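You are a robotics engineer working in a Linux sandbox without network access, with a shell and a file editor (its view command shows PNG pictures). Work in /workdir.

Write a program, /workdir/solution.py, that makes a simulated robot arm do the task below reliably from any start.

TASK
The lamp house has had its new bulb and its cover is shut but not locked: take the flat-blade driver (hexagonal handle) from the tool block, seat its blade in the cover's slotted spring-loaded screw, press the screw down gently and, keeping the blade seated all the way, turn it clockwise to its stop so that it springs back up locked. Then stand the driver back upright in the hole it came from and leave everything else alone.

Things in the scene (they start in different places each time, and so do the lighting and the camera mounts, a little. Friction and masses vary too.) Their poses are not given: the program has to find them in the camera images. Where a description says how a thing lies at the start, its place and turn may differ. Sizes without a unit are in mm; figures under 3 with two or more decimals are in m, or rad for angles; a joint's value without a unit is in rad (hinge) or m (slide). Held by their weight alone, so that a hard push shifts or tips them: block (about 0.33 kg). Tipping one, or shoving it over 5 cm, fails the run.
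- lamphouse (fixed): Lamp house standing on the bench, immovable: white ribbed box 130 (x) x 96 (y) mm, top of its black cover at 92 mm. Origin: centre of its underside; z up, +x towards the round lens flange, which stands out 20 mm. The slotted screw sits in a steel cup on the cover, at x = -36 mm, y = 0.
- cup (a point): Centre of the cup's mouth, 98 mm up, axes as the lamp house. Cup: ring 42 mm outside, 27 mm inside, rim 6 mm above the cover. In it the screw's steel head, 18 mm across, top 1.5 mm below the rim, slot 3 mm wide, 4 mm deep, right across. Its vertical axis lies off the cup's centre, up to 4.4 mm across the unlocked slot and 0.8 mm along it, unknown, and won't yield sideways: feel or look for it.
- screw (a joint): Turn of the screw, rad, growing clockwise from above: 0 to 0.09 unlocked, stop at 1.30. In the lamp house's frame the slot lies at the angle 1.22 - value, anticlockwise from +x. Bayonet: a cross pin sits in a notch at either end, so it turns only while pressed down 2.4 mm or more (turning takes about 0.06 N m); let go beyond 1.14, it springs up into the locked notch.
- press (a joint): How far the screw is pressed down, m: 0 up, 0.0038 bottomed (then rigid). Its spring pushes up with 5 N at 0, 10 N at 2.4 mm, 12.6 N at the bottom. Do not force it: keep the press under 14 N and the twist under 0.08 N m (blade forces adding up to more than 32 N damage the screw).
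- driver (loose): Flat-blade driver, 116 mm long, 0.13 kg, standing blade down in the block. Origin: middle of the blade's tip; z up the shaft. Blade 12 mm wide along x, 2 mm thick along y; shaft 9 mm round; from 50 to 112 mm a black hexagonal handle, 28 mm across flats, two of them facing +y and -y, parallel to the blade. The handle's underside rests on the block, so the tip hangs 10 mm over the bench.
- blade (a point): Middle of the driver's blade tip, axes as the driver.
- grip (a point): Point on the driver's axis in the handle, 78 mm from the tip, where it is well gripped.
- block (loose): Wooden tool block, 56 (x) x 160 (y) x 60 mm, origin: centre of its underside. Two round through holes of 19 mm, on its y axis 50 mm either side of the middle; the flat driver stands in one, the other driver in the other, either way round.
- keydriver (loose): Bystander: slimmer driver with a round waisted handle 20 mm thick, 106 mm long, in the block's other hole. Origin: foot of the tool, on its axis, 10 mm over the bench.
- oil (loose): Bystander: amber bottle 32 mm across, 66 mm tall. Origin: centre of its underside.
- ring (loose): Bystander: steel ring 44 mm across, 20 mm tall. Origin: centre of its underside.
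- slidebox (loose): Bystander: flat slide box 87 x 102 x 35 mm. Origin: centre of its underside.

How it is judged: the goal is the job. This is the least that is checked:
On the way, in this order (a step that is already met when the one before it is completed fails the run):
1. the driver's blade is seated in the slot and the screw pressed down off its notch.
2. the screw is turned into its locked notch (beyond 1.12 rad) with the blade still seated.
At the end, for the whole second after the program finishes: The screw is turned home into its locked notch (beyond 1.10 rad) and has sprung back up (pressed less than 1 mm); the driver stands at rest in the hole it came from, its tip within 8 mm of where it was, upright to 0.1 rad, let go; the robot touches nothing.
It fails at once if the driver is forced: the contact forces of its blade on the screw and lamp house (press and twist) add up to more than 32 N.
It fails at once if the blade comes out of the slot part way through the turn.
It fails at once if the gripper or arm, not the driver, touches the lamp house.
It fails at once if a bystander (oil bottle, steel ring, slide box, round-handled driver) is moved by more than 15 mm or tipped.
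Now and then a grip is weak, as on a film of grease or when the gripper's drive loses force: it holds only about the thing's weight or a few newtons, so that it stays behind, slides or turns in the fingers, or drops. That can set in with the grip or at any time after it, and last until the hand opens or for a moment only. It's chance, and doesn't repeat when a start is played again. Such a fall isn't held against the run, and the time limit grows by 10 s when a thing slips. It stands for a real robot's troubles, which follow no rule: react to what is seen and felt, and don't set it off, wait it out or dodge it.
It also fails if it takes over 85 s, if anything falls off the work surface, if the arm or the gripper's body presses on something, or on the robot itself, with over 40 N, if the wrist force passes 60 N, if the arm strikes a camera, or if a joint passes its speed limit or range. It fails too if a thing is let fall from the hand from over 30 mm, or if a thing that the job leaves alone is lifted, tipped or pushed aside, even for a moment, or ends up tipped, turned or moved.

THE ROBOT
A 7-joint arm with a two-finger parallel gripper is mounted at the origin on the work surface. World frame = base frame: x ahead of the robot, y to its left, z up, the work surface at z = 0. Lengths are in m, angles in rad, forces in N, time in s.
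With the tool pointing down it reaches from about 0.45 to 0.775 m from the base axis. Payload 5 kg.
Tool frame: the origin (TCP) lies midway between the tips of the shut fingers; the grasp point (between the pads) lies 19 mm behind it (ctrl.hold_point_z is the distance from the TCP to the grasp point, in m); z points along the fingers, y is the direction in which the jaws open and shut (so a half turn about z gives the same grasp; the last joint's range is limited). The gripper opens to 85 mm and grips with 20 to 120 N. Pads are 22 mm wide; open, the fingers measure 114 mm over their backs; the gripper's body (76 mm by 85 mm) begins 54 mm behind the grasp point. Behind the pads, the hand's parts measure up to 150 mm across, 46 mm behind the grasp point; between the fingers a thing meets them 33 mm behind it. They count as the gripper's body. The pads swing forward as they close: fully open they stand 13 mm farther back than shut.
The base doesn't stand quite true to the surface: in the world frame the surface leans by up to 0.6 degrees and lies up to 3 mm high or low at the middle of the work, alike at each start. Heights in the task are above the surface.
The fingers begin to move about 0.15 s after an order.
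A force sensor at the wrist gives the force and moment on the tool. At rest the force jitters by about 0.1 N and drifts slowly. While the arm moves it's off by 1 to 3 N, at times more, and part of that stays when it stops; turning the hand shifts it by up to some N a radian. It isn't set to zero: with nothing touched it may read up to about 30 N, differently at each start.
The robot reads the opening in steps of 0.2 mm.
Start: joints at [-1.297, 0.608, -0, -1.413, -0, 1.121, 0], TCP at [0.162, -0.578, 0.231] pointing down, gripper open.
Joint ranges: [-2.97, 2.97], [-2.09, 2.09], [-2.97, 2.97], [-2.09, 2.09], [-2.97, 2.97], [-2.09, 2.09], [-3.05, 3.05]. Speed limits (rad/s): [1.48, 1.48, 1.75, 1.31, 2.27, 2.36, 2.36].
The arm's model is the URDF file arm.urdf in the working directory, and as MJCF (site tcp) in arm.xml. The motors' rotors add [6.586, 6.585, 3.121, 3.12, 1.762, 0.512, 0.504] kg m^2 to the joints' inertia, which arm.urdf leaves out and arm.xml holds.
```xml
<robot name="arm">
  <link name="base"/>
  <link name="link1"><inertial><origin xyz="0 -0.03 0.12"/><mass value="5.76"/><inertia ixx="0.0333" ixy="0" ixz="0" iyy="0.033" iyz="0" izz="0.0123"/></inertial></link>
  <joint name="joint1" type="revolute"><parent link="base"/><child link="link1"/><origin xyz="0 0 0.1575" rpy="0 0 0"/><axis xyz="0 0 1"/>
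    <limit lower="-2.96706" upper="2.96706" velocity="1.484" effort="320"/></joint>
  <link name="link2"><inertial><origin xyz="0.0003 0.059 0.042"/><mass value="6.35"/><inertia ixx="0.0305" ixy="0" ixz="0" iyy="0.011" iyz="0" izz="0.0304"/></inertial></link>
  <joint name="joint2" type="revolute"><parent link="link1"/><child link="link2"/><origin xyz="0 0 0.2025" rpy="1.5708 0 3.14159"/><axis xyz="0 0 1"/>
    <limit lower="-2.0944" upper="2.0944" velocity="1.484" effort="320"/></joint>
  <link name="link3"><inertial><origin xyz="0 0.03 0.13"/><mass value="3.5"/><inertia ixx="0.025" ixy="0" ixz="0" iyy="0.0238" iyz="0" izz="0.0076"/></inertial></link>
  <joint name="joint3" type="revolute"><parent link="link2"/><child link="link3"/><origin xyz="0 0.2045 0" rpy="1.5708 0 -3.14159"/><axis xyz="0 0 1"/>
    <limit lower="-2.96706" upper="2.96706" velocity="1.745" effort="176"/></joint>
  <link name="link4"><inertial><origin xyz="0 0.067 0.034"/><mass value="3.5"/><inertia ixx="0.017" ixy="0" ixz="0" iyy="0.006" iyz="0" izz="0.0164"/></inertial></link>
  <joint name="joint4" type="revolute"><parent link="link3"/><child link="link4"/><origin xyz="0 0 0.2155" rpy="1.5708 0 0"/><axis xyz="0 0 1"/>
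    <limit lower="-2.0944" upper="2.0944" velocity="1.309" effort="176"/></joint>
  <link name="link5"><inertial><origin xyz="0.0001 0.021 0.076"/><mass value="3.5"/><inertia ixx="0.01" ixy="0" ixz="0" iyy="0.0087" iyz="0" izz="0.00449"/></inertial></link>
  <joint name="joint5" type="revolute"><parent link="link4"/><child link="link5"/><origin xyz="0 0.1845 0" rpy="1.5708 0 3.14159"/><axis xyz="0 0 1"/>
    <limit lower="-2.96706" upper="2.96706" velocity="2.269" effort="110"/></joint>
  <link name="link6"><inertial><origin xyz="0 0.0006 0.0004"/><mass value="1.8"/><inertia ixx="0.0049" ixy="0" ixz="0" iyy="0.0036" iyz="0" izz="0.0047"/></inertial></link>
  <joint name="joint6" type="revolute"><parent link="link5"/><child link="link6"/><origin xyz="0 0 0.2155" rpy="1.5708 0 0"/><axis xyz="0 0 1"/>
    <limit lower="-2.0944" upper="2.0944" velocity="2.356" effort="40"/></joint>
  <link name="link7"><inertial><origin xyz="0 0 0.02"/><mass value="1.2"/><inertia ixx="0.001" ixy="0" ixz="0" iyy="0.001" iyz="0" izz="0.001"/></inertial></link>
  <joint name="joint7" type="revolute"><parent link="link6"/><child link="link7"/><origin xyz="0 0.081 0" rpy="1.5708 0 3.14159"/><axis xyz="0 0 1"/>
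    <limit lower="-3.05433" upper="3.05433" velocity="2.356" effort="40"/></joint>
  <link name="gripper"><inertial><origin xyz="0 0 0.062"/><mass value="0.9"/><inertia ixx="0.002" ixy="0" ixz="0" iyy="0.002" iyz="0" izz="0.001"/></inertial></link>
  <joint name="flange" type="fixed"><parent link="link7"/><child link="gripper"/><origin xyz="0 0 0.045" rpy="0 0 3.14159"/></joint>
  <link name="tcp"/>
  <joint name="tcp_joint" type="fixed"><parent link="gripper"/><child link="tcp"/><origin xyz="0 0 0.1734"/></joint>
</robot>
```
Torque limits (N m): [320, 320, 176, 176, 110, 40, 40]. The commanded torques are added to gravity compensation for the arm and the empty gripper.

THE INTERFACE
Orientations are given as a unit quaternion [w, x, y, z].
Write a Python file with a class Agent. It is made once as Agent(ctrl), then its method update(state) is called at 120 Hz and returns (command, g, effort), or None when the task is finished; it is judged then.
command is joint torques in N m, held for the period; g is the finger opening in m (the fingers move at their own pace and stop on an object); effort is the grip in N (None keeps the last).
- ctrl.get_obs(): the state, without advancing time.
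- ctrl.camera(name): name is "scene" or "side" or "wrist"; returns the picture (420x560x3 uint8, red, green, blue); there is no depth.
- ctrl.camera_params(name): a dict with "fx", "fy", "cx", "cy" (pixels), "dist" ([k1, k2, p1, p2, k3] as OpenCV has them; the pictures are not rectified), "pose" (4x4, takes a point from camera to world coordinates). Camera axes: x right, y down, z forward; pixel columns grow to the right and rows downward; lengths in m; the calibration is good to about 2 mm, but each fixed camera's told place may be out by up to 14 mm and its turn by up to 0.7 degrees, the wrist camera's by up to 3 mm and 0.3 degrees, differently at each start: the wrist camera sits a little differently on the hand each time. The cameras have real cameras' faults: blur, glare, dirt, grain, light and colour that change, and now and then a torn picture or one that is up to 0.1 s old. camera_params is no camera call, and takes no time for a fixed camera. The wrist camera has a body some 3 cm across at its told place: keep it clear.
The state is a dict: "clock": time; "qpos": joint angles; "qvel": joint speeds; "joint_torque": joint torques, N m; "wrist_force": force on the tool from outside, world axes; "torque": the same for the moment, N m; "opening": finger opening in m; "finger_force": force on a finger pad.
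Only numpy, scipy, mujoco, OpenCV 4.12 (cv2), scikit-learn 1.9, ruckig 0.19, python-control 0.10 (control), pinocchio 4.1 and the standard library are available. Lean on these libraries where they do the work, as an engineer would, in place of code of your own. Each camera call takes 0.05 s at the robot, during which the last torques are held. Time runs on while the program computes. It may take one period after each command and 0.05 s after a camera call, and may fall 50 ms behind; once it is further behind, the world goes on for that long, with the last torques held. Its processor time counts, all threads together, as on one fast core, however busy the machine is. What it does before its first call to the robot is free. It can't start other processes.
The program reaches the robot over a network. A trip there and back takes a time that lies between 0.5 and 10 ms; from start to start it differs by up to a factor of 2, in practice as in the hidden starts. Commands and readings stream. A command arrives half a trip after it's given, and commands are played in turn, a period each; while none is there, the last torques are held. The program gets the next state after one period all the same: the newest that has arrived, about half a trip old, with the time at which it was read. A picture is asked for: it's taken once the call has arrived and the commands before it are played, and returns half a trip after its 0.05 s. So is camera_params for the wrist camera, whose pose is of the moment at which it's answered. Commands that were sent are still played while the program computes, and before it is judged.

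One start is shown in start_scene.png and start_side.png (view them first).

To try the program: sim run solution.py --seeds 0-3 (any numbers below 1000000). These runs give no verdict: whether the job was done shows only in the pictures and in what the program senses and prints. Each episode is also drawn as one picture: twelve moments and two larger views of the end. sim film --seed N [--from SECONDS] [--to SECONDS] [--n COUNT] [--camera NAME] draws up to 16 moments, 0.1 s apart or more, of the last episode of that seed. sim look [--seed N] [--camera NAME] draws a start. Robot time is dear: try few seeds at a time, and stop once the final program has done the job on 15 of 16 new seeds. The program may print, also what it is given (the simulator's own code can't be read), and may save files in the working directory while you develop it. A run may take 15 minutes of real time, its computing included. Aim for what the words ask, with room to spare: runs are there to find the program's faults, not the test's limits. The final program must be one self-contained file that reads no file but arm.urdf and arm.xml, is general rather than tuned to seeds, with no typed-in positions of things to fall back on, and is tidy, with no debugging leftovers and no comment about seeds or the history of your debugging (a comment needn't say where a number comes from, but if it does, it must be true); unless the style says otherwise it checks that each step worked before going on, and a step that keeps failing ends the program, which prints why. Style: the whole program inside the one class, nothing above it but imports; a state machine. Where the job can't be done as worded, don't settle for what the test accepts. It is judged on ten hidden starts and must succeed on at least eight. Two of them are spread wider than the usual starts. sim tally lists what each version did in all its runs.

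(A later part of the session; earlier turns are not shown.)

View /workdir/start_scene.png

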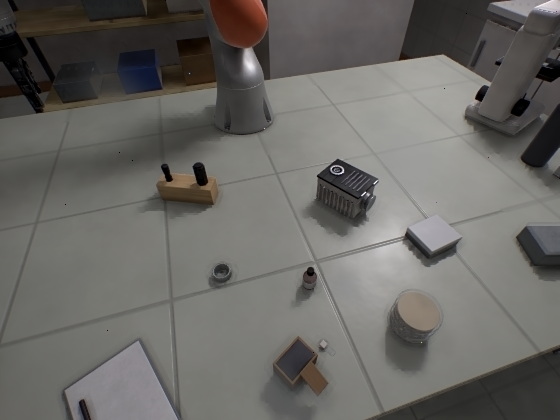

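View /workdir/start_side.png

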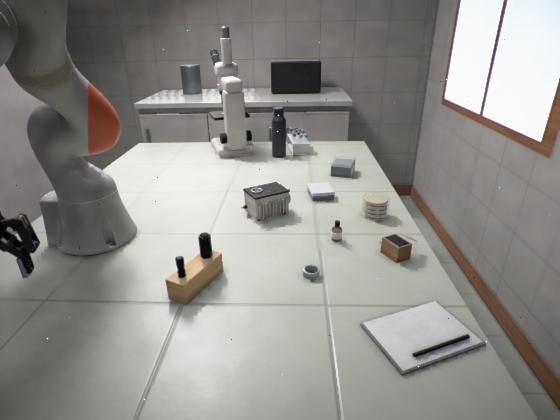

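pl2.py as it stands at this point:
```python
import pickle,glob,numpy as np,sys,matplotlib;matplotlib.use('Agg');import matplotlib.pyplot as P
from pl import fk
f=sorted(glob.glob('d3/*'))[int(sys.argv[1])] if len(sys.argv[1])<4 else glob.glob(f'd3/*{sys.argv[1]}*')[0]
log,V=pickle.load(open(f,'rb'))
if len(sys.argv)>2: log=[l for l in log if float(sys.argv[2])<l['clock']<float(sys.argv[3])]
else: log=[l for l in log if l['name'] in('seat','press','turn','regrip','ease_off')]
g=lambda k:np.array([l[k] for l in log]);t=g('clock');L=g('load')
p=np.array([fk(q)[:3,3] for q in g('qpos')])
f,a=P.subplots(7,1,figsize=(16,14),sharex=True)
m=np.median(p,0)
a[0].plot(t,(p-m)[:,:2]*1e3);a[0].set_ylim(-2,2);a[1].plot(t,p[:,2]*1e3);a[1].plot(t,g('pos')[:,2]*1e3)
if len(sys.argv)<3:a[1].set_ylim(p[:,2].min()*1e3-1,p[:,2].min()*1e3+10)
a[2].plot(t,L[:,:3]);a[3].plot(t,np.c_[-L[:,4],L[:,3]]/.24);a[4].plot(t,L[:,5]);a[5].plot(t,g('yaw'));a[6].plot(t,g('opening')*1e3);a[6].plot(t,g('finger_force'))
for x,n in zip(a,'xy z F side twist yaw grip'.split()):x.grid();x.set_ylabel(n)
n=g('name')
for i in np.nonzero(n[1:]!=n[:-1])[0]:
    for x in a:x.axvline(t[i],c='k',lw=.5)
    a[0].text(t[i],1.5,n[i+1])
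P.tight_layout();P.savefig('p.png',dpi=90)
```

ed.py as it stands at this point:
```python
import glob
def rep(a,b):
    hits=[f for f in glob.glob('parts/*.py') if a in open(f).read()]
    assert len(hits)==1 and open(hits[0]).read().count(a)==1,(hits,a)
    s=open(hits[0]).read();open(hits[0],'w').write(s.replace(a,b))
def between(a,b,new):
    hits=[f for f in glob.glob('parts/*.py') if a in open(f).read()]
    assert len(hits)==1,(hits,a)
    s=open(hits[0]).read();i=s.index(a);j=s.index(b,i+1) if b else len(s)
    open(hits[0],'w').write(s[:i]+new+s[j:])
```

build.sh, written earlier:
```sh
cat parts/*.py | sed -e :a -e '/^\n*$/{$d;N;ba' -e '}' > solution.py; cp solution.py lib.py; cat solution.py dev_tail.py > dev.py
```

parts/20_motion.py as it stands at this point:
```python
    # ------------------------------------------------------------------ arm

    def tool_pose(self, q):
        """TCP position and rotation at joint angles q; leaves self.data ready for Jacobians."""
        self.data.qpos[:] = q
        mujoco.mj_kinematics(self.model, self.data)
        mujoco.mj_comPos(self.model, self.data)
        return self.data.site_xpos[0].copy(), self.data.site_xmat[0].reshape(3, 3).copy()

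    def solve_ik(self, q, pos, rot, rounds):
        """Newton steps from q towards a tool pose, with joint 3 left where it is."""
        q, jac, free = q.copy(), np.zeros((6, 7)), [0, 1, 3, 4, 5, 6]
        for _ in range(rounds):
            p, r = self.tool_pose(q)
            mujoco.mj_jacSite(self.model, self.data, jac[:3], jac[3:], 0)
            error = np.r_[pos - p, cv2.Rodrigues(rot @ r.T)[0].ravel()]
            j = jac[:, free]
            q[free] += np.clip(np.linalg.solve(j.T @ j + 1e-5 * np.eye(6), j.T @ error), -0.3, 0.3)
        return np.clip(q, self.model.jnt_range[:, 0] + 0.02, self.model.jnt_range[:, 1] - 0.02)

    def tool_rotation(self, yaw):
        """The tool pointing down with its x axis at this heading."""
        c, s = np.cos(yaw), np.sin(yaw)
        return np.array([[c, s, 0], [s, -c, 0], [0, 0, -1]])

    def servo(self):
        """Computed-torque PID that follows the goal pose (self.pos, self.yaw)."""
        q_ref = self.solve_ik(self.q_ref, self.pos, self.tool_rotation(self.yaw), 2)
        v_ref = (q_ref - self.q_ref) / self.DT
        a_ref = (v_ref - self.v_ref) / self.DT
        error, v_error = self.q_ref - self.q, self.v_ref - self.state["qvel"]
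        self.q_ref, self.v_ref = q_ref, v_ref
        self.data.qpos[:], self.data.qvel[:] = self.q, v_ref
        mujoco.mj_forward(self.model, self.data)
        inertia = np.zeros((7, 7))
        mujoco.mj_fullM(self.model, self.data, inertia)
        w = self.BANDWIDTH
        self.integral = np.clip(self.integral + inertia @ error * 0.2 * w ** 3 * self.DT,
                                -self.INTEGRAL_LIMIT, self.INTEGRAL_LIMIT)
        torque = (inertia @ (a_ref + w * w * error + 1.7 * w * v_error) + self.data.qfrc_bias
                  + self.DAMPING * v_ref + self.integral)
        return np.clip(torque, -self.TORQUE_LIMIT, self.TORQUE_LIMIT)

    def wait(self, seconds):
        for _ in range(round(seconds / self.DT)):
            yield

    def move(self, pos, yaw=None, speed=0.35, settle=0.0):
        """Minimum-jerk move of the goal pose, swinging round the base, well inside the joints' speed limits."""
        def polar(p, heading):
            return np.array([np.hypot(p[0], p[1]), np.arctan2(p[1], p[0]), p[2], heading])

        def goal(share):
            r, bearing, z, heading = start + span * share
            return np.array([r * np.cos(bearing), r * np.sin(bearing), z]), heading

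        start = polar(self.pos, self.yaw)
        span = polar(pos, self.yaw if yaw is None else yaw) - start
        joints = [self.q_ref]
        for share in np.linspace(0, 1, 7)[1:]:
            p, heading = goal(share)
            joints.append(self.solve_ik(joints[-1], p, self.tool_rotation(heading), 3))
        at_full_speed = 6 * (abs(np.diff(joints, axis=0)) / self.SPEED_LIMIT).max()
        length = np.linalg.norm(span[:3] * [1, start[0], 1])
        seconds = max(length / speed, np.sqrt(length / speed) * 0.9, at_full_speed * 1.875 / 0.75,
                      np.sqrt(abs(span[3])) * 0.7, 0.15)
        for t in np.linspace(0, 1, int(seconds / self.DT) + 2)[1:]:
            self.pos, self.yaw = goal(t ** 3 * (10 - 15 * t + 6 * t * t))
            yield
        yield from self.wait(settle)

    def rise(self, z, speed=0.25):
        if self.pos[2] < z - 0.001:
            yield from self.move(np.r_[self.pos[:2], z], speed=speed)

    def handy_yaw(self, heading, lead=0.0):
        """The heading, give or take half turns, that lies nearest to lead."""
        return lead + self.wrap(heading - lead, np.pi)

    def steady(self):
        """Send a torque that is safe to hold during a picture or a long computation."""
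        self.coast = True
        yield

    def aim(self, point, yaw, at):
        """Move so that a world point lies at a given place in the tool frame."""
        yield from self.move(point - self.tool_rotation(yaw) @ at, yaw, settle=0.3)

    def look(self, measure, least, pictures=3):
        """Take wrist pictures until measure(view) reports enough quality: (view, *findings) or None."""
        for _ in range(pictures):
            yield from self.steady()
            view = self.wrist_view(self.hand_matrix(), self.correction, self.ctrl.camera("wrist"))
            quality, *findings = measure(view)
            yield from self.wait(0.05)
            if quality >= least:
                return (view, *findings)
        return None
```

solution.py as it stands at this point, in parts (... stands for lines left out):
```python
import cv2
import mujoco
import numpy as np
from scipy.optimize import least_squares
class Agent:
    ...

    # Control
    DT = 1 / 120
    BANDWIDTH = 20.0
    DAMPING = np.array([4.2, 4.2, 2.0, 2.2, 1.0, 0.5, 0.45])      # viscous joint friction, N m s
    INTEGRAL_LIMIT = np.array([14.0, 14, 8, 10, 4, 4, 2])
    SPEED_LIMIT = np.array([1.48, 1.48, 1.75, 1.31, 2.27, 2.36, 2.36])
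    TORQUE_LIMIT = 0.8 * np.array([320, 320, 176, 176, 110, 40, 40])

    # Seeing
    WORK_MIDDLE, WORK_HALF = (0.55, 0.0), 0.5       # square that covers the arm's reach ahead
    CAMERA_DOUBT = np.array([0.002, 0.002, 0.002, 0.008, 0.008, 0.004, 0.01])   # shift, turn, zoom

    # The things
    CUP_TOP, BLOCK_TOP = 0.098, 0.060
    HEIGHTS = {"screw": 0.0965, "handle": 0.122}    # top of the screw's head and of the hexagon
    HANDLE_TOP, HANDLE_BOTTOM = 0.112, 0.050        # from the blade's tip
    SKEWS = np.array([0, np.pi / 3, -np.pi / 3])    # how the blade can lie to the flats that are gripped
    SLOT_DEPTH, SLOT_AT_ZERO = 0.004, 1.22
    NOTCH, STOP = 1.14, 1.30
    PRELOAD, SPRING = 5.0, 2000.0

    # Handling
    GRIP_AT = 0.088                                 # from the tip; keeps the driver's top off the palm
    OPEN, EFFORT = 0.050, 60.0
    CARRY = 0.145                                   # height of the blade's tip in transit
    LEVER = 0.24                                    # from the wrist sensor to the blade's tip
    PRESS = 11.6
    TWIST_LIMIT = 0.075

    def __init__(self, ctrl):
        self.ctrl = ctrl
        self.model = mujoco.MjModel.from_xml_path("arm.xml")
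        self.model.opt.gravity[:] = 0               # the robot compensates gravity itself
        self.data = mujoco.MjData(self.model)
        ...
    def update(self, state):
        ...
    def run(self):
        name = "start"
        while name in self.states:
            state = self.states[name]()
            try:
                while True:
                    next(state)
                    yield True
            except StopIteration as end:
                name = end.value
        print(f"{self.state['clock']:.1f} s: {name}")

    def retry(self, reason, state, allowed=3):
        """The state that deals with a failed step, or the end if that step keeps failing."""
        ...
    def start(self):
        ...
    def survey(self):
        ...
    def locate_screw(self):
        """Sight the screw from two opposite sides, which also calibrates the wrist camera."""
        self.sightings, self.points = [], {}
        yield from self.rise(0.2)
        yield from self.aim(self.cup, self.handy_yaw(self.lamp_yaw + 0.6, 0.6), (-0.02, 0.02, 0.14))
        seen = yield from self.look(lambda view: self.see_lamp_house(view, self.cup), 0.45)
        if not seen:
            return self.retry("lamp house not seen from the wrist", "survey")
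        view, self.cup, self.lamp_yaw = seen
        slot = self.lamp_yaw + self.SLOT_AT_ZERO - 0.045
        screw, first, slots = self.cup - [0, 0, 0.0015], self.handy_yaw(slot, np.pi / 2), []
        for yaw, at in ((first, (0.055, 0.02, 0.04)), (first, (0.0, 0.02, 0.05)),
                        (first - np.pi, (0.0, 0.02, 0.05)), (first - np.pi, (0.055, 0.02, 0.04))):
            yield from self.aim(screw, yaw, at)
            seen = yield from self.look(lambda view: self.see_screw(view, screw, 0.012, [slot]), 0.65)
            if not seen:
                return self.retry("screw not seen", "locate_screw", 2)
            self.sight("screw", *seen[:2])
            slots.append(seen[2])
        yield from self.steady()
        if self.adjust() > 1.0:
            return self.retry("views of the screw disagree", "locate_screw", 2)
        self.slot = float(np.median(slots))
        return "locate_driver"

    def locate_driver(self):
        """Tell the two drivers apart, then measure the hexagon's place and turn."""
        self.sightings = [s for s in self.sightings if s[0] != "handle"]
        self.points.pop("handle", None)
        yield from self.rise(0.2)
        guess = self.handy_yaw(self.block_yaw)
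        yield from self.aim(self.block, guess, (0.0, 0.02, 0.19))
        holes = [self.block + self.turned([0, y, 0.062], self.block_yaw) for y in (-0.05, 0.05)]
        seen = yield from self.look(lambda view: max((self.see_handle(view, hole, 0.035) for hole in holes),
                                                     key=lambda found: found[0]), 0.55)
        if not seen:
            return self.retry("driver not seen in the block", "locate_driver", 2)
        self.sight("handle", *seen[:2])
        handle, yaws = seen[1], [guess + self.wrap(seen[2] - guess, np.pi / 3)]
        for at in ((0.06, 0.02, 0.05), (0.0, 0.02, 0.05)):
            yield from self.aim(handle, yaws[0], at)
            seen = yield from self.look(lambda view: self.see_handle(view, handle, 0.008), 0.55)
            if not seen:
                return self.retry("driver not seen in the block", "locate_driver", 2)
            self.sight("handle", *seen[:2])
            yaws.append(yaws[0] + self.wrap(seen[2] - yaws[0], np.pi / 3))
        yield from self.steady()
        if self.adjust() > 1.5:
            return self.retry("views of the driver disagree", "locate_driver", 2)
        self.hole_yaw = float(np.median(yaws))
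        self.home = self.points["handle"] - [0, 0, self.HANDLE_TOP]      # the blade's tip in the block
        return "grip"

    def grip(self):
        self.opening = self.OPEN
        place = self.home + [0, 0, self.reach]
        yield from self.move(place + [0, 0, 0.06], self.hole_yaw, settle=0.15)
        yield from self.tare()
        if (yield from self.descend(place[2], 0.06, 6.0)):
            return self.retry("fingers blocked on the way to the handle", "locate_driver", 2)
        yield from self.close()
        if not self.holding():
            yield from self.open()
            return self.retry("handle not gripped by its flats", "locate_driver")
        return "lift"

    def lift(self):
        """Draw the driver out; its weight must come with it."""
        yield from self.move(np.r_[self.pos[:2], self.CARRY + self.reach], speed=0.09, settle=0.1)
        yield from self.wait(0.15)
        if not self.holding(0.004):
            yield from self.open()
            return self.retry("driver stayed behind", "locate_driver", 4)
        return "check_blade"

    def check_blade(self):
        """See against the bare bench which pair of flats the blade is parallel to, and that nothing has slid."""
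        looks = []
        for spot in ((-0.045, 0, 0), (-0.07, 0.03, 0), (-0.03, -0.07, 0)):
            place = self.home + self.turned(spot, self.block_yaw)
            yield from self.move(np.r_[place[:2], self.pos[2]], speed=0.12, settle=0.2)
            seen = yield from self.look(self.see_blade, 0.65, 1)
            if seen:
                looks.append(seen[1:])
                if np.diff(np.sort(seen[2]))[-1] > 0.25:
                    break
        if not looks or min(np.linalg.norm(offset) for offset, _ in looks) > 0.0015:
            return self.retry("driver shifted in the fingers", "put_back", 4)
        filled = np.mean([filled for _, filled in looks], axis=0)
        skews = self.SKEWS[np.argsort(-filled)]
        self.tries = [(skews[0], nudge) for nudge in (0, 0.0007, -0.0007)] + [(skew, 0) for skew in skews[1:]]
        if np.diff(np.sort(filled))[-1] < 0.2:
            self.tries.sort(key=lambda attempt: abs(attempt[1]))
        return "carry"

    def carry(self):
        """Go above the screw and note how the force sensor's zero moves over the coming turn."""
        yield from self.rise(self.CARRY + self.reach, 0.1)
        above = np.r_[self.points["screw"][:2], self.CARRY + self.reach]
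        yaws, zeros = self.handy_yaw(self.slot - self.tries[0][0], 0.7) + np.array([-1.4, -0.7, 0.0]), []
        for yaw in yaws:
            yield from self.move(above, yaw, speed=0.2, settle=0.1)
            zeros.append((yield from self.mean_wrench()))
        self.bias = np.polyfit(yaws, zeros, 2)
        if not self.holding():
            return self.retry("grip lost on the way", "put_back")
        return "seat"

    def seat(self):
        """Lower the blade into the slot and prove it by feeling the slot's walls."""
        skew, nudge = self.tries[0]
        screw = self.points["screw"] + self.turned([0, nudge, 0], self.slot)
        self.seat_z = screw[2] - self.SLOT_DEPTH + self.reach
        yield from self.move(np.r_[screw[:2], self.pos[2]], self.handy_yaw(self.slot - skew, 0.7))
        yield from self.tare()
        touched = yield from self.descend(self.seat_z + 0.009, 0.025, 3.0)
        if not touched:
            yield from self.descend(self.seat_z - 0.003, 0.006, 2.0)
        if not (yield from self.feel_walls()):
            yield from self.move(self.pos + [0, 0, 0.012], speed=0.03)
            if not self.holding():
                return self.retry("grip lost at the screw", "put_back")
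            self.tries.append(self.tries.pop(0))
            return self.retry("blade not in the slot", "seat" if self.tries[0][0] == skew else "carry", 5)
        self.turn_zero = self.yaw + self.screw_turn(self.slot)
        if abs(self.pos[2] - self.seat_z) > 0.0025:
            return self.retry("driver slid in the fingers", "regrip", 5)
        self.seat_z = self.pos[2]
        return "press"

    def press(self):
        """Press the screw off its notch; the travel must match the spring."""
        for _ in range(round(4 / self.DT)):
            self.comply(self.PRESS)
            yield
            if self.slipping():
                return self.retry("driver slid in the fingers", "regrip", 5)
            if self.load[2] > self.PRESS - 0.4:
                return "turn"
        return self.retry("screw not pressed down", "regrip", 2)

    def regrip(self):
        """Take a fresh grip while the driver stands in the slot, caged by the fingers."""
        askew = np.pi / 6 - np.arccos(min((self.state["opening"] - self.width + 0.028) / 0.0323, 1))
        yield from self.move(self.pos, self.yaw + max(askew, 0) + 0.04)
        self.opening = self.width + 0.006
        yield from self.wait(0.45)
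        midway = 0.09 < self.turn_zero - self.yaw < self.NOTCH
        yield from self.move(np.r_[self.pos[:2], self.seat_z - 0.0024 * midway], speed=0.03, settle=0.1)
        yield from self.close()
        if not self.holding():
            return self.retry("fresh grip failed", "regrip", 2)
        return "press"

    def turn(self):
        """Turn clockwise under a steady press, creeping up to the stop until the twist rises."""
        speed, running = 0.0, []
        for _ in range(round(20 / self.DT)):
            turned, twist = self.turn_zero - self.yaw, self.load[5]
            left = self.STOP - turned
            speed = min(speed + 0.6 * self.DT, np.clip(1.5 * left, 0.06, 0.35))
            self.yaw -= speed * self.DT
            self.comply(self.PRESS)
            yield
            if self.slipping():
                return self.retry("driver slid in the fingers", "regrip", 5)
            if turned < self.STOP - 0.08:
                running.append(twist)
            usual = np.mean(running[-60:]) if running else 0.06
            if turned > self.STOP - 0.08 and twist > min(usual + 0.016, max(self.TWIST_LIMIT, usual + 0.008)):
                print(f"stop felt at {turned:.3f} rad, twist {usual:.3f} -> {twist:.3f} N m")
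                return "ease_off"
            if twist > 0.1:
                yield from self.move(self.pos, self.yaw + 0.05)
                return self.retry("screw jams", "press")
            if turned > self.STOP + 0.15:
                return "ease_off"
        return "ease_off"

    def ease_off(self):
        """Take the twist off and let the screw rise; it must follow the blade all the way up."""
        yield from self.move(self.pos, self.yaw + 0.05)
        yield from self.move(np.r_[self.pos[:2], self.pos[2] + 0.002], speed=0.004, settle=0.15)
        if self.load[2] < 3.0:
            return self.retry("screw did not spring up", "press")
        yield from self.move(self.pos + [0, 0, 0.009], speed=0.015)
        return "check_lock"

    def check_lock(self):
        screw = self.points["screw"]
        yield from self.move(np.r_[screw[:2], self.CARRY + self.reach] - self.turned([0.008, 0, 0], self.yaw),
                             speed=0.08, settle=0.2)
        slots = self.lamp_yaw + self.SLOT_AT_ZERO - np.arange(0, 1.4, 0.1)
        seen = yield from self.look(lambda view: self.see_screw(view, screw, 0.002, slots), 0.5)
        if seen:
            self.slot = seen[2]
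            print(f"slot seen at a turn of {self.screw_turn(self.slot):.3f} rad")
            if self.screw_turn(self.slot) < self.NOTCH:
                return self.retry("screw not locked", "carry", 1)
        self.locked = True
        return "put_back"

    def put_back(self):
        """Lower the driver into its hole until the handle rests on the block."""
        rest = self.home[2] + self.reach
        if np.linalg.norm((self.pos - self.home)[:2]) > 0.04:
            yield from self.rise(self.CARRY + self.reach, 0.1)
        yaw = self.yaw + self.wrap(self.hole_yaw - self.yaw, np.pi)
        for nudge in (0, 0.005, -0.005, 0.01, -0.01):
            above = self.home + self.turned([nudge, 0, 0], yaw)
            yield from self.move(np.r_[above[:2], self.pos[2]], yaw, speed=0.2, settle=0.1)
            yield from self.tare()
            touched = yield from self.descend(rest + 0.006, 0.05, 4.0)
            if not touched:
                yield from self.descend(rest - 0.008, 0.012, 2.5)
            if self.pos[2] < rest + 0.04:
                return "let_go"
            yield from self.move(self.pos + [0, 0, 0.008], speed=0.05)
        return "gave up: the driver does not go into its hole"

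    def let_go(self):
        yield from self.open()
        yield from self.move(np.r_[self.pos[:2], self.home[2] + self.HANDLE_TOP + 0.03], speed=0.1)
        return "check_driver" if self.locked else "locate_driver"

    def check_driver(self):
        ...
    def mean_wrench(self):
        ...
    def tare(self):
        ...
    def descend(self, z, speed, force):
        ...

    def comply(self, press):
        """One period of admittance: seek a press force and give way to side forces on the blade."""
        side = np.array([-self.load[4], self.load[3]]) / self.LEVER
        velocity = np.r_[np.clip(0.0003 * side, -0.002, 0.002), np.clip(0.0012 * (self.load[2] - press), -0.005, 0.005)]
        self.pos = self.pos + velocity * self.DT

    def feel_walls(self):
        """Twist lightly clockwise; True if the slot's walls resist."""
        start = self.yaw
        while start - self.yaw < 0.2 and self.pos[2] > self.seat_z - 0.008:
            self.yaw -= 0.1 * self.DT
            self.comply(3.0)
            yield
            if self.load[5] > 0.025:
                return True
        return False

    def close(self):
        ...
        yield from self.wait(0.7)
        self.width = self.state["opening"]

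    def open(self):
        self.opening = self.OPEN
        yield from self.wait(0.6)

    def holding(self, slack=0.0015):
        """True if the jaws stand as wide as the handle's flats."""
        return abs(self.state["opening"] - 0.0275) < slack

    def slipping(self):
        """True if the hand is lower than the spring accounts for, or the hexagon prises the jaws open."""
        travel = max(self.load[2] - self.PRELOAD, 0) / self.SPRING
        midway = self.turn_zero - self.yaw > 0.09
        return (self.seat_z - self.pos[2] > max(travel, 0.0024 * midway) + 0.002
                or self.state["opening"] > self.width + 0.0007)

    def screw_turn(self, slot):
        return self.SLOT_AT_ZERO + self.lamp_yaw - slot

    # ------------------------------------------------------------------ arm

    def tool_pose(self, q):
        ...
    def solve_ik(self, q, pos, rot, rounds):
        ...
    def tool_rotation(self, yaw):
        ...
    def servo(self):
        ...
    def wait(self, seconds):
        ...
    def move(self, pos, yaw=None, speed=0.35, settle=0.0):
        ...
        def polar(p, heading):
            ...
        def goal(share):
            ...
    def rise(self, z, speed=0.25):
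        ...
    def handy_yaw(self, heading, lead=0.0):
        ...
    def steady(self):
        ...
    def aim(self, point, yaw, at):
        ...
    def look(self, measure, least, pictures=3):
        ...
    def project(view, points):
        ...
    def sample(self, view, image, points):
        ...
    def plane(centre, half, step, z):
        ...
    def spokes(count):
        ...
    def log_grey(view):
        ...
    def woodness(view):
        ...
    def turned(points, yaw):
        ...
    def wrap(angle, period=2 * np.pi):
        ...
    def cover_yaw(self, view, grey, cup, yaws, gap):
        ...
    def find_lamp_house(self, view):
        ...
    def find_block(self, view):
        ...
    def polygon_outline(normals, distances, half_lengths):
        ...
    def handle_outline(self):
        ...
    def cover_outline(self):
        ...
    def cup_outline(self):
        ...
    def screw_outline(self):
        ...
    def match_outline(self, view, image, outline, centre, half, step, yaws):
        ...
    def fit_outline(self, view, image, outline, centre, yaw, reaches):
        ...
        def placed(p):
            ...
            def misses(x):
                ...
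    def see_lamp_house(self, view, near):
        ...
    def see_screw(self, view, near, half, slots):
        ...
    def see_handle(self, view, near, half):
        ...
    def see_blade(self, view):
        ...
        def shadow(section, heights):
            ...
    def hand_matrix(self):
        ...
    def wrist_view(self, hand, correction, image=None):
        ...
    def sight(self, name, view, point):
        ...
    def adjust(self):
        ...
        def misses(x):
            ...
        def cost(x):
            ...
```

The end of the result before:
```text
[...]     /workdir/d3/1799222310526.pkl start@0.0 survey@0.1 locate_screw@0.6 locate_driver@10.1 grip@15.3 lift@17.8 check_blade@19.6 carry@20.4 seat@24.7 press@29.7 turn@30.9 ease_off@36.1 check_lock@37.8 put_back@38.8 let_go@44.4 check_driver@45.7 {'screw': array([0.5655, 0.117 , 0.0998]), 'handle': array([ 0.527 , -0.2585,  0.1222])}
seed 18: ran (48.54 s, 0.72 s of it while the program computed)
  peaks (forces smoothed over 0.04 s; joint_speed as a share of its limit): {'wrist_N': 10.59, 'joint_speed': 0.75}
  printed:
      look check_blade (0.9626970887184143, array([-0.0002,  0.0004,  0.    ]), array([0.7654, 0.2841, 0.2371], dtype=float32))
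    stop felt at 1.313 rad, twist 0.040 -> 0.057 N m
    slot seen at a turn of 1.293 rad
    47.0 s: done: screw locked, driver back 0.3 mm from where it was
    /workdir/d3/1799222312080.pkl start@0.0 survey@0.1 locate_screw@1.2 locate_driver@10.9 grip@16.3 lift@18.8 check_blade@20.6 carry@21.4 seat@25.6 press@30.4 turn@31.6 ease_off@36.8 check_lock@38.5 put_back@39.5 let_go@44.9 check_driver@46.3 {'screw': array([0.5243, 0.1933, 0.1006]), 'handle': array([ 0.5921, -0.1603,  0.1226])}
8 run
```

```bash
cd /workdir; cat > t9.py <<'E'
import pickle,glob,numpy as np,sys
for f in sorted(glob.glob('d3/*')):
    log,V=pickle.load(open(f,'rb'));g=lambda k:np.array([l[k] for l in log]);n=g('name');F=g('wrist_force');t=g('clock')
    Fs=np.array([np.convolve(F[:,i]-F[5,i],np.ones(5)/5,'same') for i in range(3)]).T;a=np.linalg.norm(Fs,axis=1);i=a.argmax()
    held=np.isin(n,['lift','check_blade','carry','seat','press','turn','ease_off','check_lock','put_back'])
    tn=n=='turn';L=g('load');pb=np.nonzero(n=='put_back')[0][-1];gr=np.nonzero(n=='lift')[0][0]
    print(f[-10:-4],n[i],f'{t[i]:.1f} {a[i]:.1f} ff {g("finger_force")[held].min():.0f} op {g("opening")[held].min():.4f} {g("opening")[held].max():.4f} twist {L[tn,5].max():.3f} Fz {L[tn,2].min():.1f} {L[tn,2].max():.1f} side {np.abs(L[tn,3:5]).max()/.24:.1f} dz {1e3*(g("pos")[pb,2]-g("pos")[gr,2]):.1f} q',sorted(round(float(v['r'][0]),2) for v in V)[:3])
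E
python t9.py; python pl2.py 309205 15 48
```

View /workdir/p.png

```text
163660 turn 33.8 10.8 ff 59 op 0.0272 0.0272 twist 0.056 Fz 11.1 12.1 side 1.4 dz 0.2 q [0.81, 0.82, 0.96]
163771 turn 32.1 11.4 ff 59 op 0.0272 0.0272 twist 0.054 Fz 11.2 12.1 side 0.6 dz 0.1 q [0.88, 0.91, 0.92]
163830 turn 31.6 12.9 ff 59 op 0.0272 0.0272 twist 0.057 Fz 11.1 12.2 side 0.5 dz 0.1 q [0.81, 0.99, 1.0]
163858 turn 34.1 10.9 ff 59 op 0.0272 0.0272 twist 0.066 Fz 11.2 12.1 side 0.6 dz 0.1 q [0.81, 0.93, 0.98]
245315 ease_off 38.6 11.0 ff 59 op 0.0272 0.0272 twist 0.066 Fz 11.1 12.0 side 0.6 dz 0.1 q [0.92, 0.98, 1.0]
245377 turn 31.1 10.9 ff 59 op 0.0274 0.0274 twist 0.063 Fz 11.1 12.0 side 0.5 dz 0.2 q [0.78, 0.81, 0.99]
245444 turn 33.8 11.0 ff 59 op 0.0272 0.0272 twist 0.056 Fz 11.2 11.8 side 0.6 dz 0.1 q [0.81, 0.99, 1.0]
245559 turn 34.1 10.2 ff 59 op 0.0272 0.0272 twist 0.056 Fz 11.1 12.1 side 0.5 dz 0.2 q [0.78, 0.81, 0.83]
306741 put_back 40.9 22.3 ff 59 op 0.0272 0.0272 twist 0.064 Fz 11.2 12.0 side 0.7 dz 0.1 q [0.83, 0.98, 0.98]
309205 put_back 41.1 28.3 ff 59 op 0.0272 0.0272 twist 0.046 Fz 11.1 12.1 side 0.6 dz 0.1 q [0.91, 0.96, 0.99]
310526 turn 32.5 11.0 ff 59 op 0.0272 0.0272 twist 0.056 Fz 11.0 12.0 side 0.5 dz 0.1 q [0.92, 0.96, 0.99]
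312080 turn 33.9 11.3 ff 59 op 0.0272 0.0272 twist 0.059 Fz 11.2 12.1 side 0.5 dz 0.1 q [0.88, 0.96, 1.0]
```

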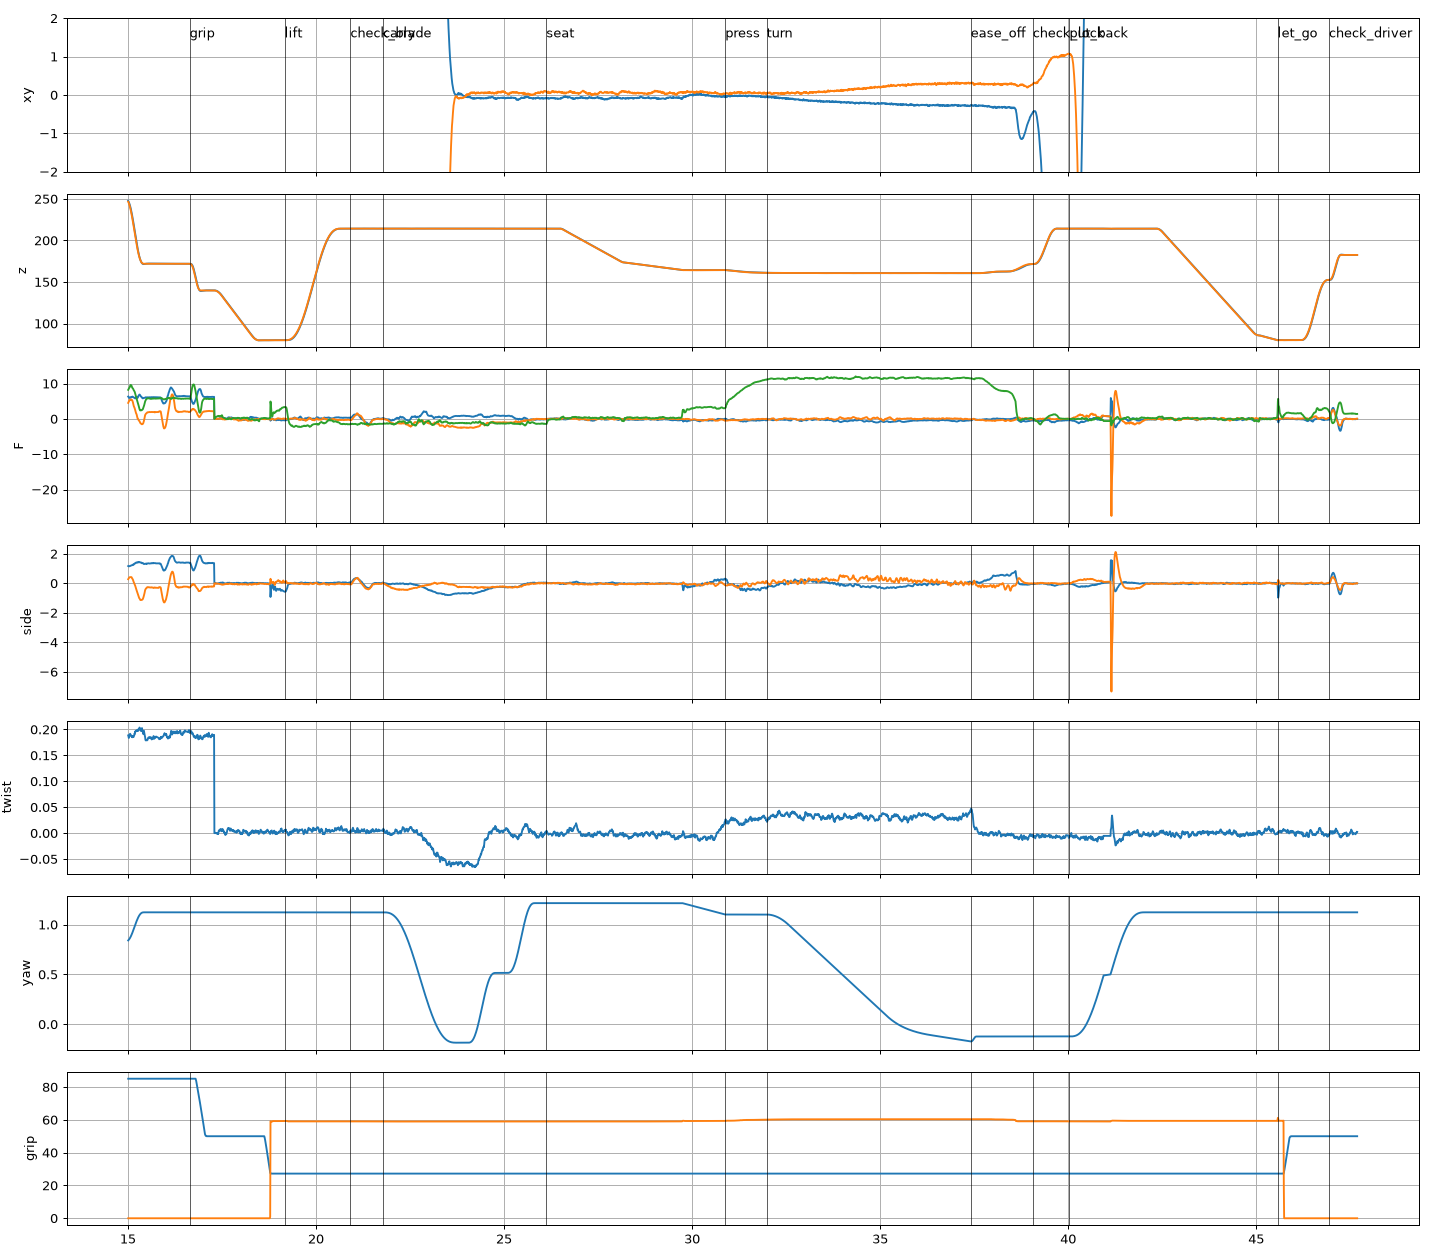

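```bash
cd /workdir; python - <<'E'
from ed import *
between("    def handy_yaw","    def steady",'''    def handy_yaw(self, heading, place, lead=0.0):
        """The heading, give or take half turns, that lies nearest to the bearing of a place plus lead."""
        middle = np.arctan2(place[1], place[0]) + lead
        return middle + self.wrap(heading - middle, np.pi)

    def within_reach(self, pos):
        radius = np.hypot(pos[0], pos[1])
        return np.r_[pos[:2] * np.clip(radius, *self.RADII) / radius, pos[2]]

''')
rep("self.move(point - self.tool_rotation(yaw) @ at, yaw, settle=0.3)","self.move(self.within_reach(point - self.tool_rotation(yaw) @ at), yaw, settle=0.3)")
rep("    TORQUE_LIMIT =","    RADII = (0.425, 0.775)                          # of the TCP from the base axis, for viewpoints\n    TORQUE_LIMIT =")
rep("self.handy_yaw(self.lamp_yaw + 0.6, 0.6)","self.handy_yaw(self.lamp_yaw + 0.6, self.cup, 0.3)")
rep("""        screw, first, slots = self.cup - [0, 0, 0.0015], self.handy_yaw(slot, np.pi / 2), []
""","""        screw, bearing, slots = self.cup - [0, 0, 0.0015], np.arctan2(self.cup[1], self.cup[0]), []
        first = np.clip(self.handy_yaw(slot, screw, np.pi / 2), bearing + 0.4, bearing + np.pi - 0.4)
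""")
rep("self.handy_yaw(self.block_yaw)","self.handy_yaw(self.block_yaw, self.block)")
rep('''"""Draw the driver out; its weight must come with it."""''','''"""Draw the driver out of the block."""''')
rep("""speed=0.09, settle=0.1)
        yield from self.wait(0.15)
""","""speed=0.09, settle=0.2)
""")
rep("""        for spot in ((-0.045, 0, 0), (-0.07, 0.03, 0), (-0.03, -0.07, 0)):
            place = self.home + self.turned(spot, self.block_yaw)
            yield from self.move(np.r_[place[:2], self.pos[2]], speed=0.12, settle=0.2)
""","""        for spot in self.bare_spots():
            yield from self.move(spot, speed=0.12, settle=0.2)
""")
between("    def carry(self)","    def check_lock",'''    def carry(self):
        """Go above the screw and note how the force sensor's zero moves over the coming turn."""
        screw = self.points["screw"]
        yield from self.rise(self.CARRY + self.reach, 0.1)
        yaws, zeros = self.handy_yaw(self.slot - self.tries[0][0], screw, 0.7) + np.array([-1.4, -0.7, 0.0]), []
        for yaw in yaws:
            yield from self.move(np.r_[screw[:2], self.CARRY + self.reach], yaw, speed=0.2, settle=0.1)
            zeros.append((yield from self.mean_wrench()))
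        self.bias = np.polyfit(yaws, zeros, 2)
        if not self.holding():
            return self.retry("grip lost on the way", "put_back")
        return "seat"

    def seat(self):
        """Lower the blade into the slot and prove it by feeling the slot's walls."""
        skew, nudge = self.tries[0]
        screw = self.points["screw"]
        yaw = self.handy_yaw(self.slot - skew, screw, 0.7)
        self.seat_z = screw[2] - self.SLOT_DEPTH + self.reach
        self.turn_zero = yaw + self.screw_turn(self.slot) - self.PLAY
        yield from self.move(np.r_[(screw + self.turned([0, nudge, 0], self.slot))[:2], self.pos[2]], yaw)
        yield from self.tare()
        if not (yield from self.descend(self.seat_z + 0.008, 0.025, 3.0)):
            yield from self.descend(self.seat_z - 0.003, 0.007, 2.0)
        if not (yield from self.feel_walls(0.025 if self.pos[2] < self.seat_z + 0.003 else 0.045)):
            yield from self.move(self.pos + [0, 0, 0.014], speed=0.02)
            if not self.holding():
                return self.retry("grip lost at the screw", "put_back")
            self.tries.append(self.tries.pop(0))
            return self.retry("blade not in the slot", "seat" if self.tries[0][0] == skew else "carry", 5)
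        if abs(self.pos[2] - self.seat_z) > 0.003:
            return self.retry("driver slid in the fingers", "regrip", 5)
        self.seat_z = self.pos[2]
        return "press"

    def press(self):
        """Press the screw off its notch, within the travel that its spring has."""
        floor = self.pos[2] - self.TRAVEL - 0.0015
        for _ in range(round(4 / self.DT)):
            self.comply(self.PRESS)
            yield
            if self.slipping(floor):
                return self.retry("driver slid in the fingers", "regrip", 5)
            if self.load[2] > self.PRESS - 0.4:
                return "turn"
        return self.retry("screw not pressed down", "regrip", 2)

    def regrip(self):
        """Take a fresh grip while the driver stands in the slot, caged by the fingers."""
        across = (self.state["opening"] - self.width) / self.FLATS + 1
        prised = np.pi / 6 - np.arccos(min(across * np.cos(np.pi / 6), 1))
        yield from self.move(self.pos, self.yaw + max(prised, 0) + 0.06)
        self.opening = self.width + min(0.006 * self.failures.get("driver slid in the fingers", 1), 0.012)
        yield from self.wait(0.4)
        yield from self.move(np.r_[self.pos[:2], self.seat_z - 0.001], speed=0.03, settle=0.1)
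        yield from self.close()
        if not self.holding():
            return self.retry("fresh grip failed", "regrip", 2)
        return "press"

    def turn(self):
        """Turn clockwise about the screw under a steady press, creeping up to the stop until the twist rises."""
        screw, floor = self.points["screw"], self.pos[2] - 0.0018
        speed, running = 0.0, []
        for _ in range(round(12 / self.DT)):
            turned, twist = self.turn_zero - self.yaw, self.load[5]
            wanted = np.clip(1.5 * (self.STOP - turned), 0.06, 0.35) if self.load[2] > 10.0 else 0.0
            speed += np.clip(wanted - speed, -3.0 * self.DT, 0.6 * self.DT)
            self.yaw -= speed * self.DT
            self.pos = screw + self.turned(self.pos - screw, -speed * self.DT)
            self.comply(self.PRESS)
            yield
            if self.slipping(floor):
                return self.retry("driver slid in the fingers", "regrip", 5)
            if turned < self.STOP - 0.08:
                running.append(twist)
                if twist > self.TWIST_LIMIT + 0.015:
                    yield from self.move(self.pos, self.yaw + 0.06)
                    return self.retry("screw jams", "turn")
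            else:
                usual = np.mean(running[-60:]) if len(running) > 60 else 0.055
                if twist > min(usual + 0.016, max(self.TWIST_LIMIT, usual + 0.008)):
                    print(f"stop felt at {turned:.2f} rad: twist {usual:.3f} -> {twist:.3f} N m")
                    return "ease_off"
            if turned > self.STOP + 0.2:
                break
        return self.retry("no stop felt", "ease_off", 2)

    def ease_off(self):
        """Take the twist off and let the screw rise; only in a notch does it follow the blade this far."""
        yield from self.move(self.pos, self.yaw + 0.05)
        yield from self.move(self.pos + [0, 0, 0.0022], speed=0.004, settle=0.15)
        if self.load[2] < 3.0:
            self.seat_z = self.pos[2] + 0.0025
            return self.retry("screw did not follow the blade up", "regrip", 2)
        self.tip = self.turned((self.points["screw"] - self.pos) * [1, 1, 0], -self.yaw)
        yield from self.move(self.pos + [0, 0, 0.009], speed=0.01)
        return "check_lock"

''')
between("    def put_back(self)","    def let_go",'''    def put_back(self):
        """Lower the driver into its hole until the handle rests on the block, feeling for the hole if need be."""
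        rest, yaw = self.home[2] + self.reach, self.handy_yaw(self.hole_yaw, self.home)
        yield from self.rise(self.CARRY + self.reach, 0.1)
        for nudge in (0, 0.005, -0.005, 0.01, -0.01, 0.015, -0.015):
            above = self.home + self.turned([nudge, 0, 0] - self.tip, yaw)
            yield from self.move(np.r_[above[:2], self.pos[2]], yaw, speed=0.2, settle=0.1)
            if not self.holding(0.008):
                return self.retry("driver fell out of the hand", "let_go", 2)
            yield from self.tare()
            if not (yield from self.descend(rest + 0.006, 0.05, 4.0)):
                yield from self.descend(rest - 0.005, 0.012, 2.5)
            if self.pos[2] < rest + 0.04:
                return "let_go"
            yield from self.move(self.pos + [0, 0, 0.012], speed=0.05)
        return "gave up: the driver does not go into its hole"

''')
rep("""        yield from self.move(np.r_[self.pos[:2], self.home[2] + self.HANDLE_TOP + 0.03], speed=0.1)
""","""        yield from self.rise(self.home[2] + self.HANDLE_TOP + 0.03, 0.1)
""")
rep("""        self.opening = self.OPEN
        place =""","""        self.opening, self.tip = self.OPEN, np.zeros(3)      # tip: the blade's offset from the hand's axis
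        place =""")
between("    def feel_walls","    def close",'''    def feel_walls(self, twist):
        """Turn lightly clockwise; True if the slot's walls resist with this twist."""
        start = self.yaw
        while start - self.yaw < 0.33 and self.pos[2] > self.seat_z - 0.008:
            self.yaw -= 0.12 * self.DT
            self.comply(3.0)
            yield
            if self.load[5] > twist:
                return True
        return False

''')
between("    def slipping","    def screw_turn",'''    def slipping(self, floor):
        """True if the hand has sunk below floor or the hexagon prises the jaws open."""
        return self.pos[2] < floor or self.state["opening"] > self.width + 0.0007

''')
rep("abs(self.state[\"opening\"] - 0.0275) < slack","abs(self.state[\"opening\"] - self.FLATS) < slack")
rep("def holding(self, slack=0.0015)","def holding(self, slack=0.002)")
rep("0.0003 * side, -0.002, 0.002), np.clip(","0.0005 * side, -0.002, 0.002),\n                         np.clip(")
rep("    PRELOAD, SPRING = 5.0, 2000.0\n","    TRAVEL, FLATS = 0.0038, 0.028\n")
rep("    PRESS = 11.6\n","    PLAY = 0.125                                    # slack in the slot plus wind-up of the grip\n    PRESS = 11.6\n")
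rep("""        print(f"{self.state['clock']:.1f} s: {name}")
""","""        print(f"{self.state['clock']:.1f} s: {name}")
        self.coast = True
        yield True
""")
s=open('parts/20_motion.py').read()
s+='''    def bare_spots(self):
        """Up to three hand positions near the hole at which the camera sees bare bench behind the blade."""
        spots = np.vstack([self.pos + radius * self.spokes(12) for radius in (0.03, 0.06, 0.09)])
        spots = np.array([self.within_reach(spot) for spot in spots])
        behind = spots + self.turned([-0.045, 0.011, 0], self.yaw)
        off_block = (abs(self.turned(behind - self.block, -self.block_yaw)[:, :2]) - [0.028, 0.080]).max(1)
        off_lamp = (abs(self.turned(behind - self.cup, -self.lamp_yaw)[:, :2] - [0.045, 0]) - [0.08, 0.055]).max(1)
        cost = np.linalg.norm(spots - self.pos, axis=1) + 5 * np.maximum(0.045 - np.minimum(off_block, off_lamp), 0)
        chosen = []
        for spot in spots[np.argsort(cost)]:
            if all(np.linalg.norm(spot - other) > 0.025 for other in chosen):
                chosen.append(spot)
        return chosen[:3]

'''
open('parts/20_motion.py','w').write(s)
E
sed -i "s/if r is None or .*:pickle.dump/if r is None:pickle.dump/" dev_tail.py
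cat > inj_tail.py <<'E'

Dev=Agent
class Agent(Dev):
    """dev only: emulate a weak grip by ordering the fingers to just the handle's width"""
    t0=None;over=False
    def update(s,st):
        r=super().update(st)
        if r is None or s.over:return r
        if s.t0 is None and s.name==STATE:s.t0=st['clock']+DELAY;s.w=st['opening']
        if s.t0 is not None and st['clock']>s.t0:
            if r[1]>0 or st['clock']>s.t0+LAST:s.over=True;print('  fault over',st['clock'],st['finger_force'],st['opening']);return r
            return r[0],GAP,20
        return r
E
cat > inj.sh <<'E'
(cat dev.py; echo "STATE='$1';DELAY=$2;LAST=$3;GAP=$4"; cat inj_tail.py) > inj_$1.py; sim run inj_$1.py --seeds $5 | cut -c1-700
E
sh build.sh; rm d3/*; sh inj.sh turn 2.0 99 0.028 9; python pl2.py 0
```

View /workdir/p.png

```text
seed 9: ran (40.82 s, 0.29 s of it while the program computed)
  peaks (forces smoothed over 0.04 s; joint_speed as a share of its limit): {'wrist_N': 10.58, 'joint_speed': 0.75}
  printed:
      look check_blade (0.9749758243560791, array([0.0002, 0.0002, 0.    ]), array([0.2571, 0.3481, 0.7743], dtype=float32))
    34.6 s: driver slid in the fingers; next: regrip
      fault over 34.8333 0.639474061705414 0.027946
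    36.3 s: fresh grip failed; next: regrip
    37.9 s: fresh grip failed; next: regrip
    39.4 s: gave up: fresh grip failed
    /workdir/d3/1799222499036.pkl start@0.0 survey@0.1 locate_screw@0.6 locate_driver@10.3 grip@15.8 lift@18.4 check_blade@20.1 carry@20.8 seat@26.9 press@31.1 turn@32.4 regrip@34.6 regrip@36.3 regrip@37.9 {'screw': array([0.5786, 0.1177, 0.0993]), 'handle': array([ 0.4138, -0.2044,  0.1227])}
seed 9 drawn, picture: /workdir/pics/film_38_9.png
1 run
```

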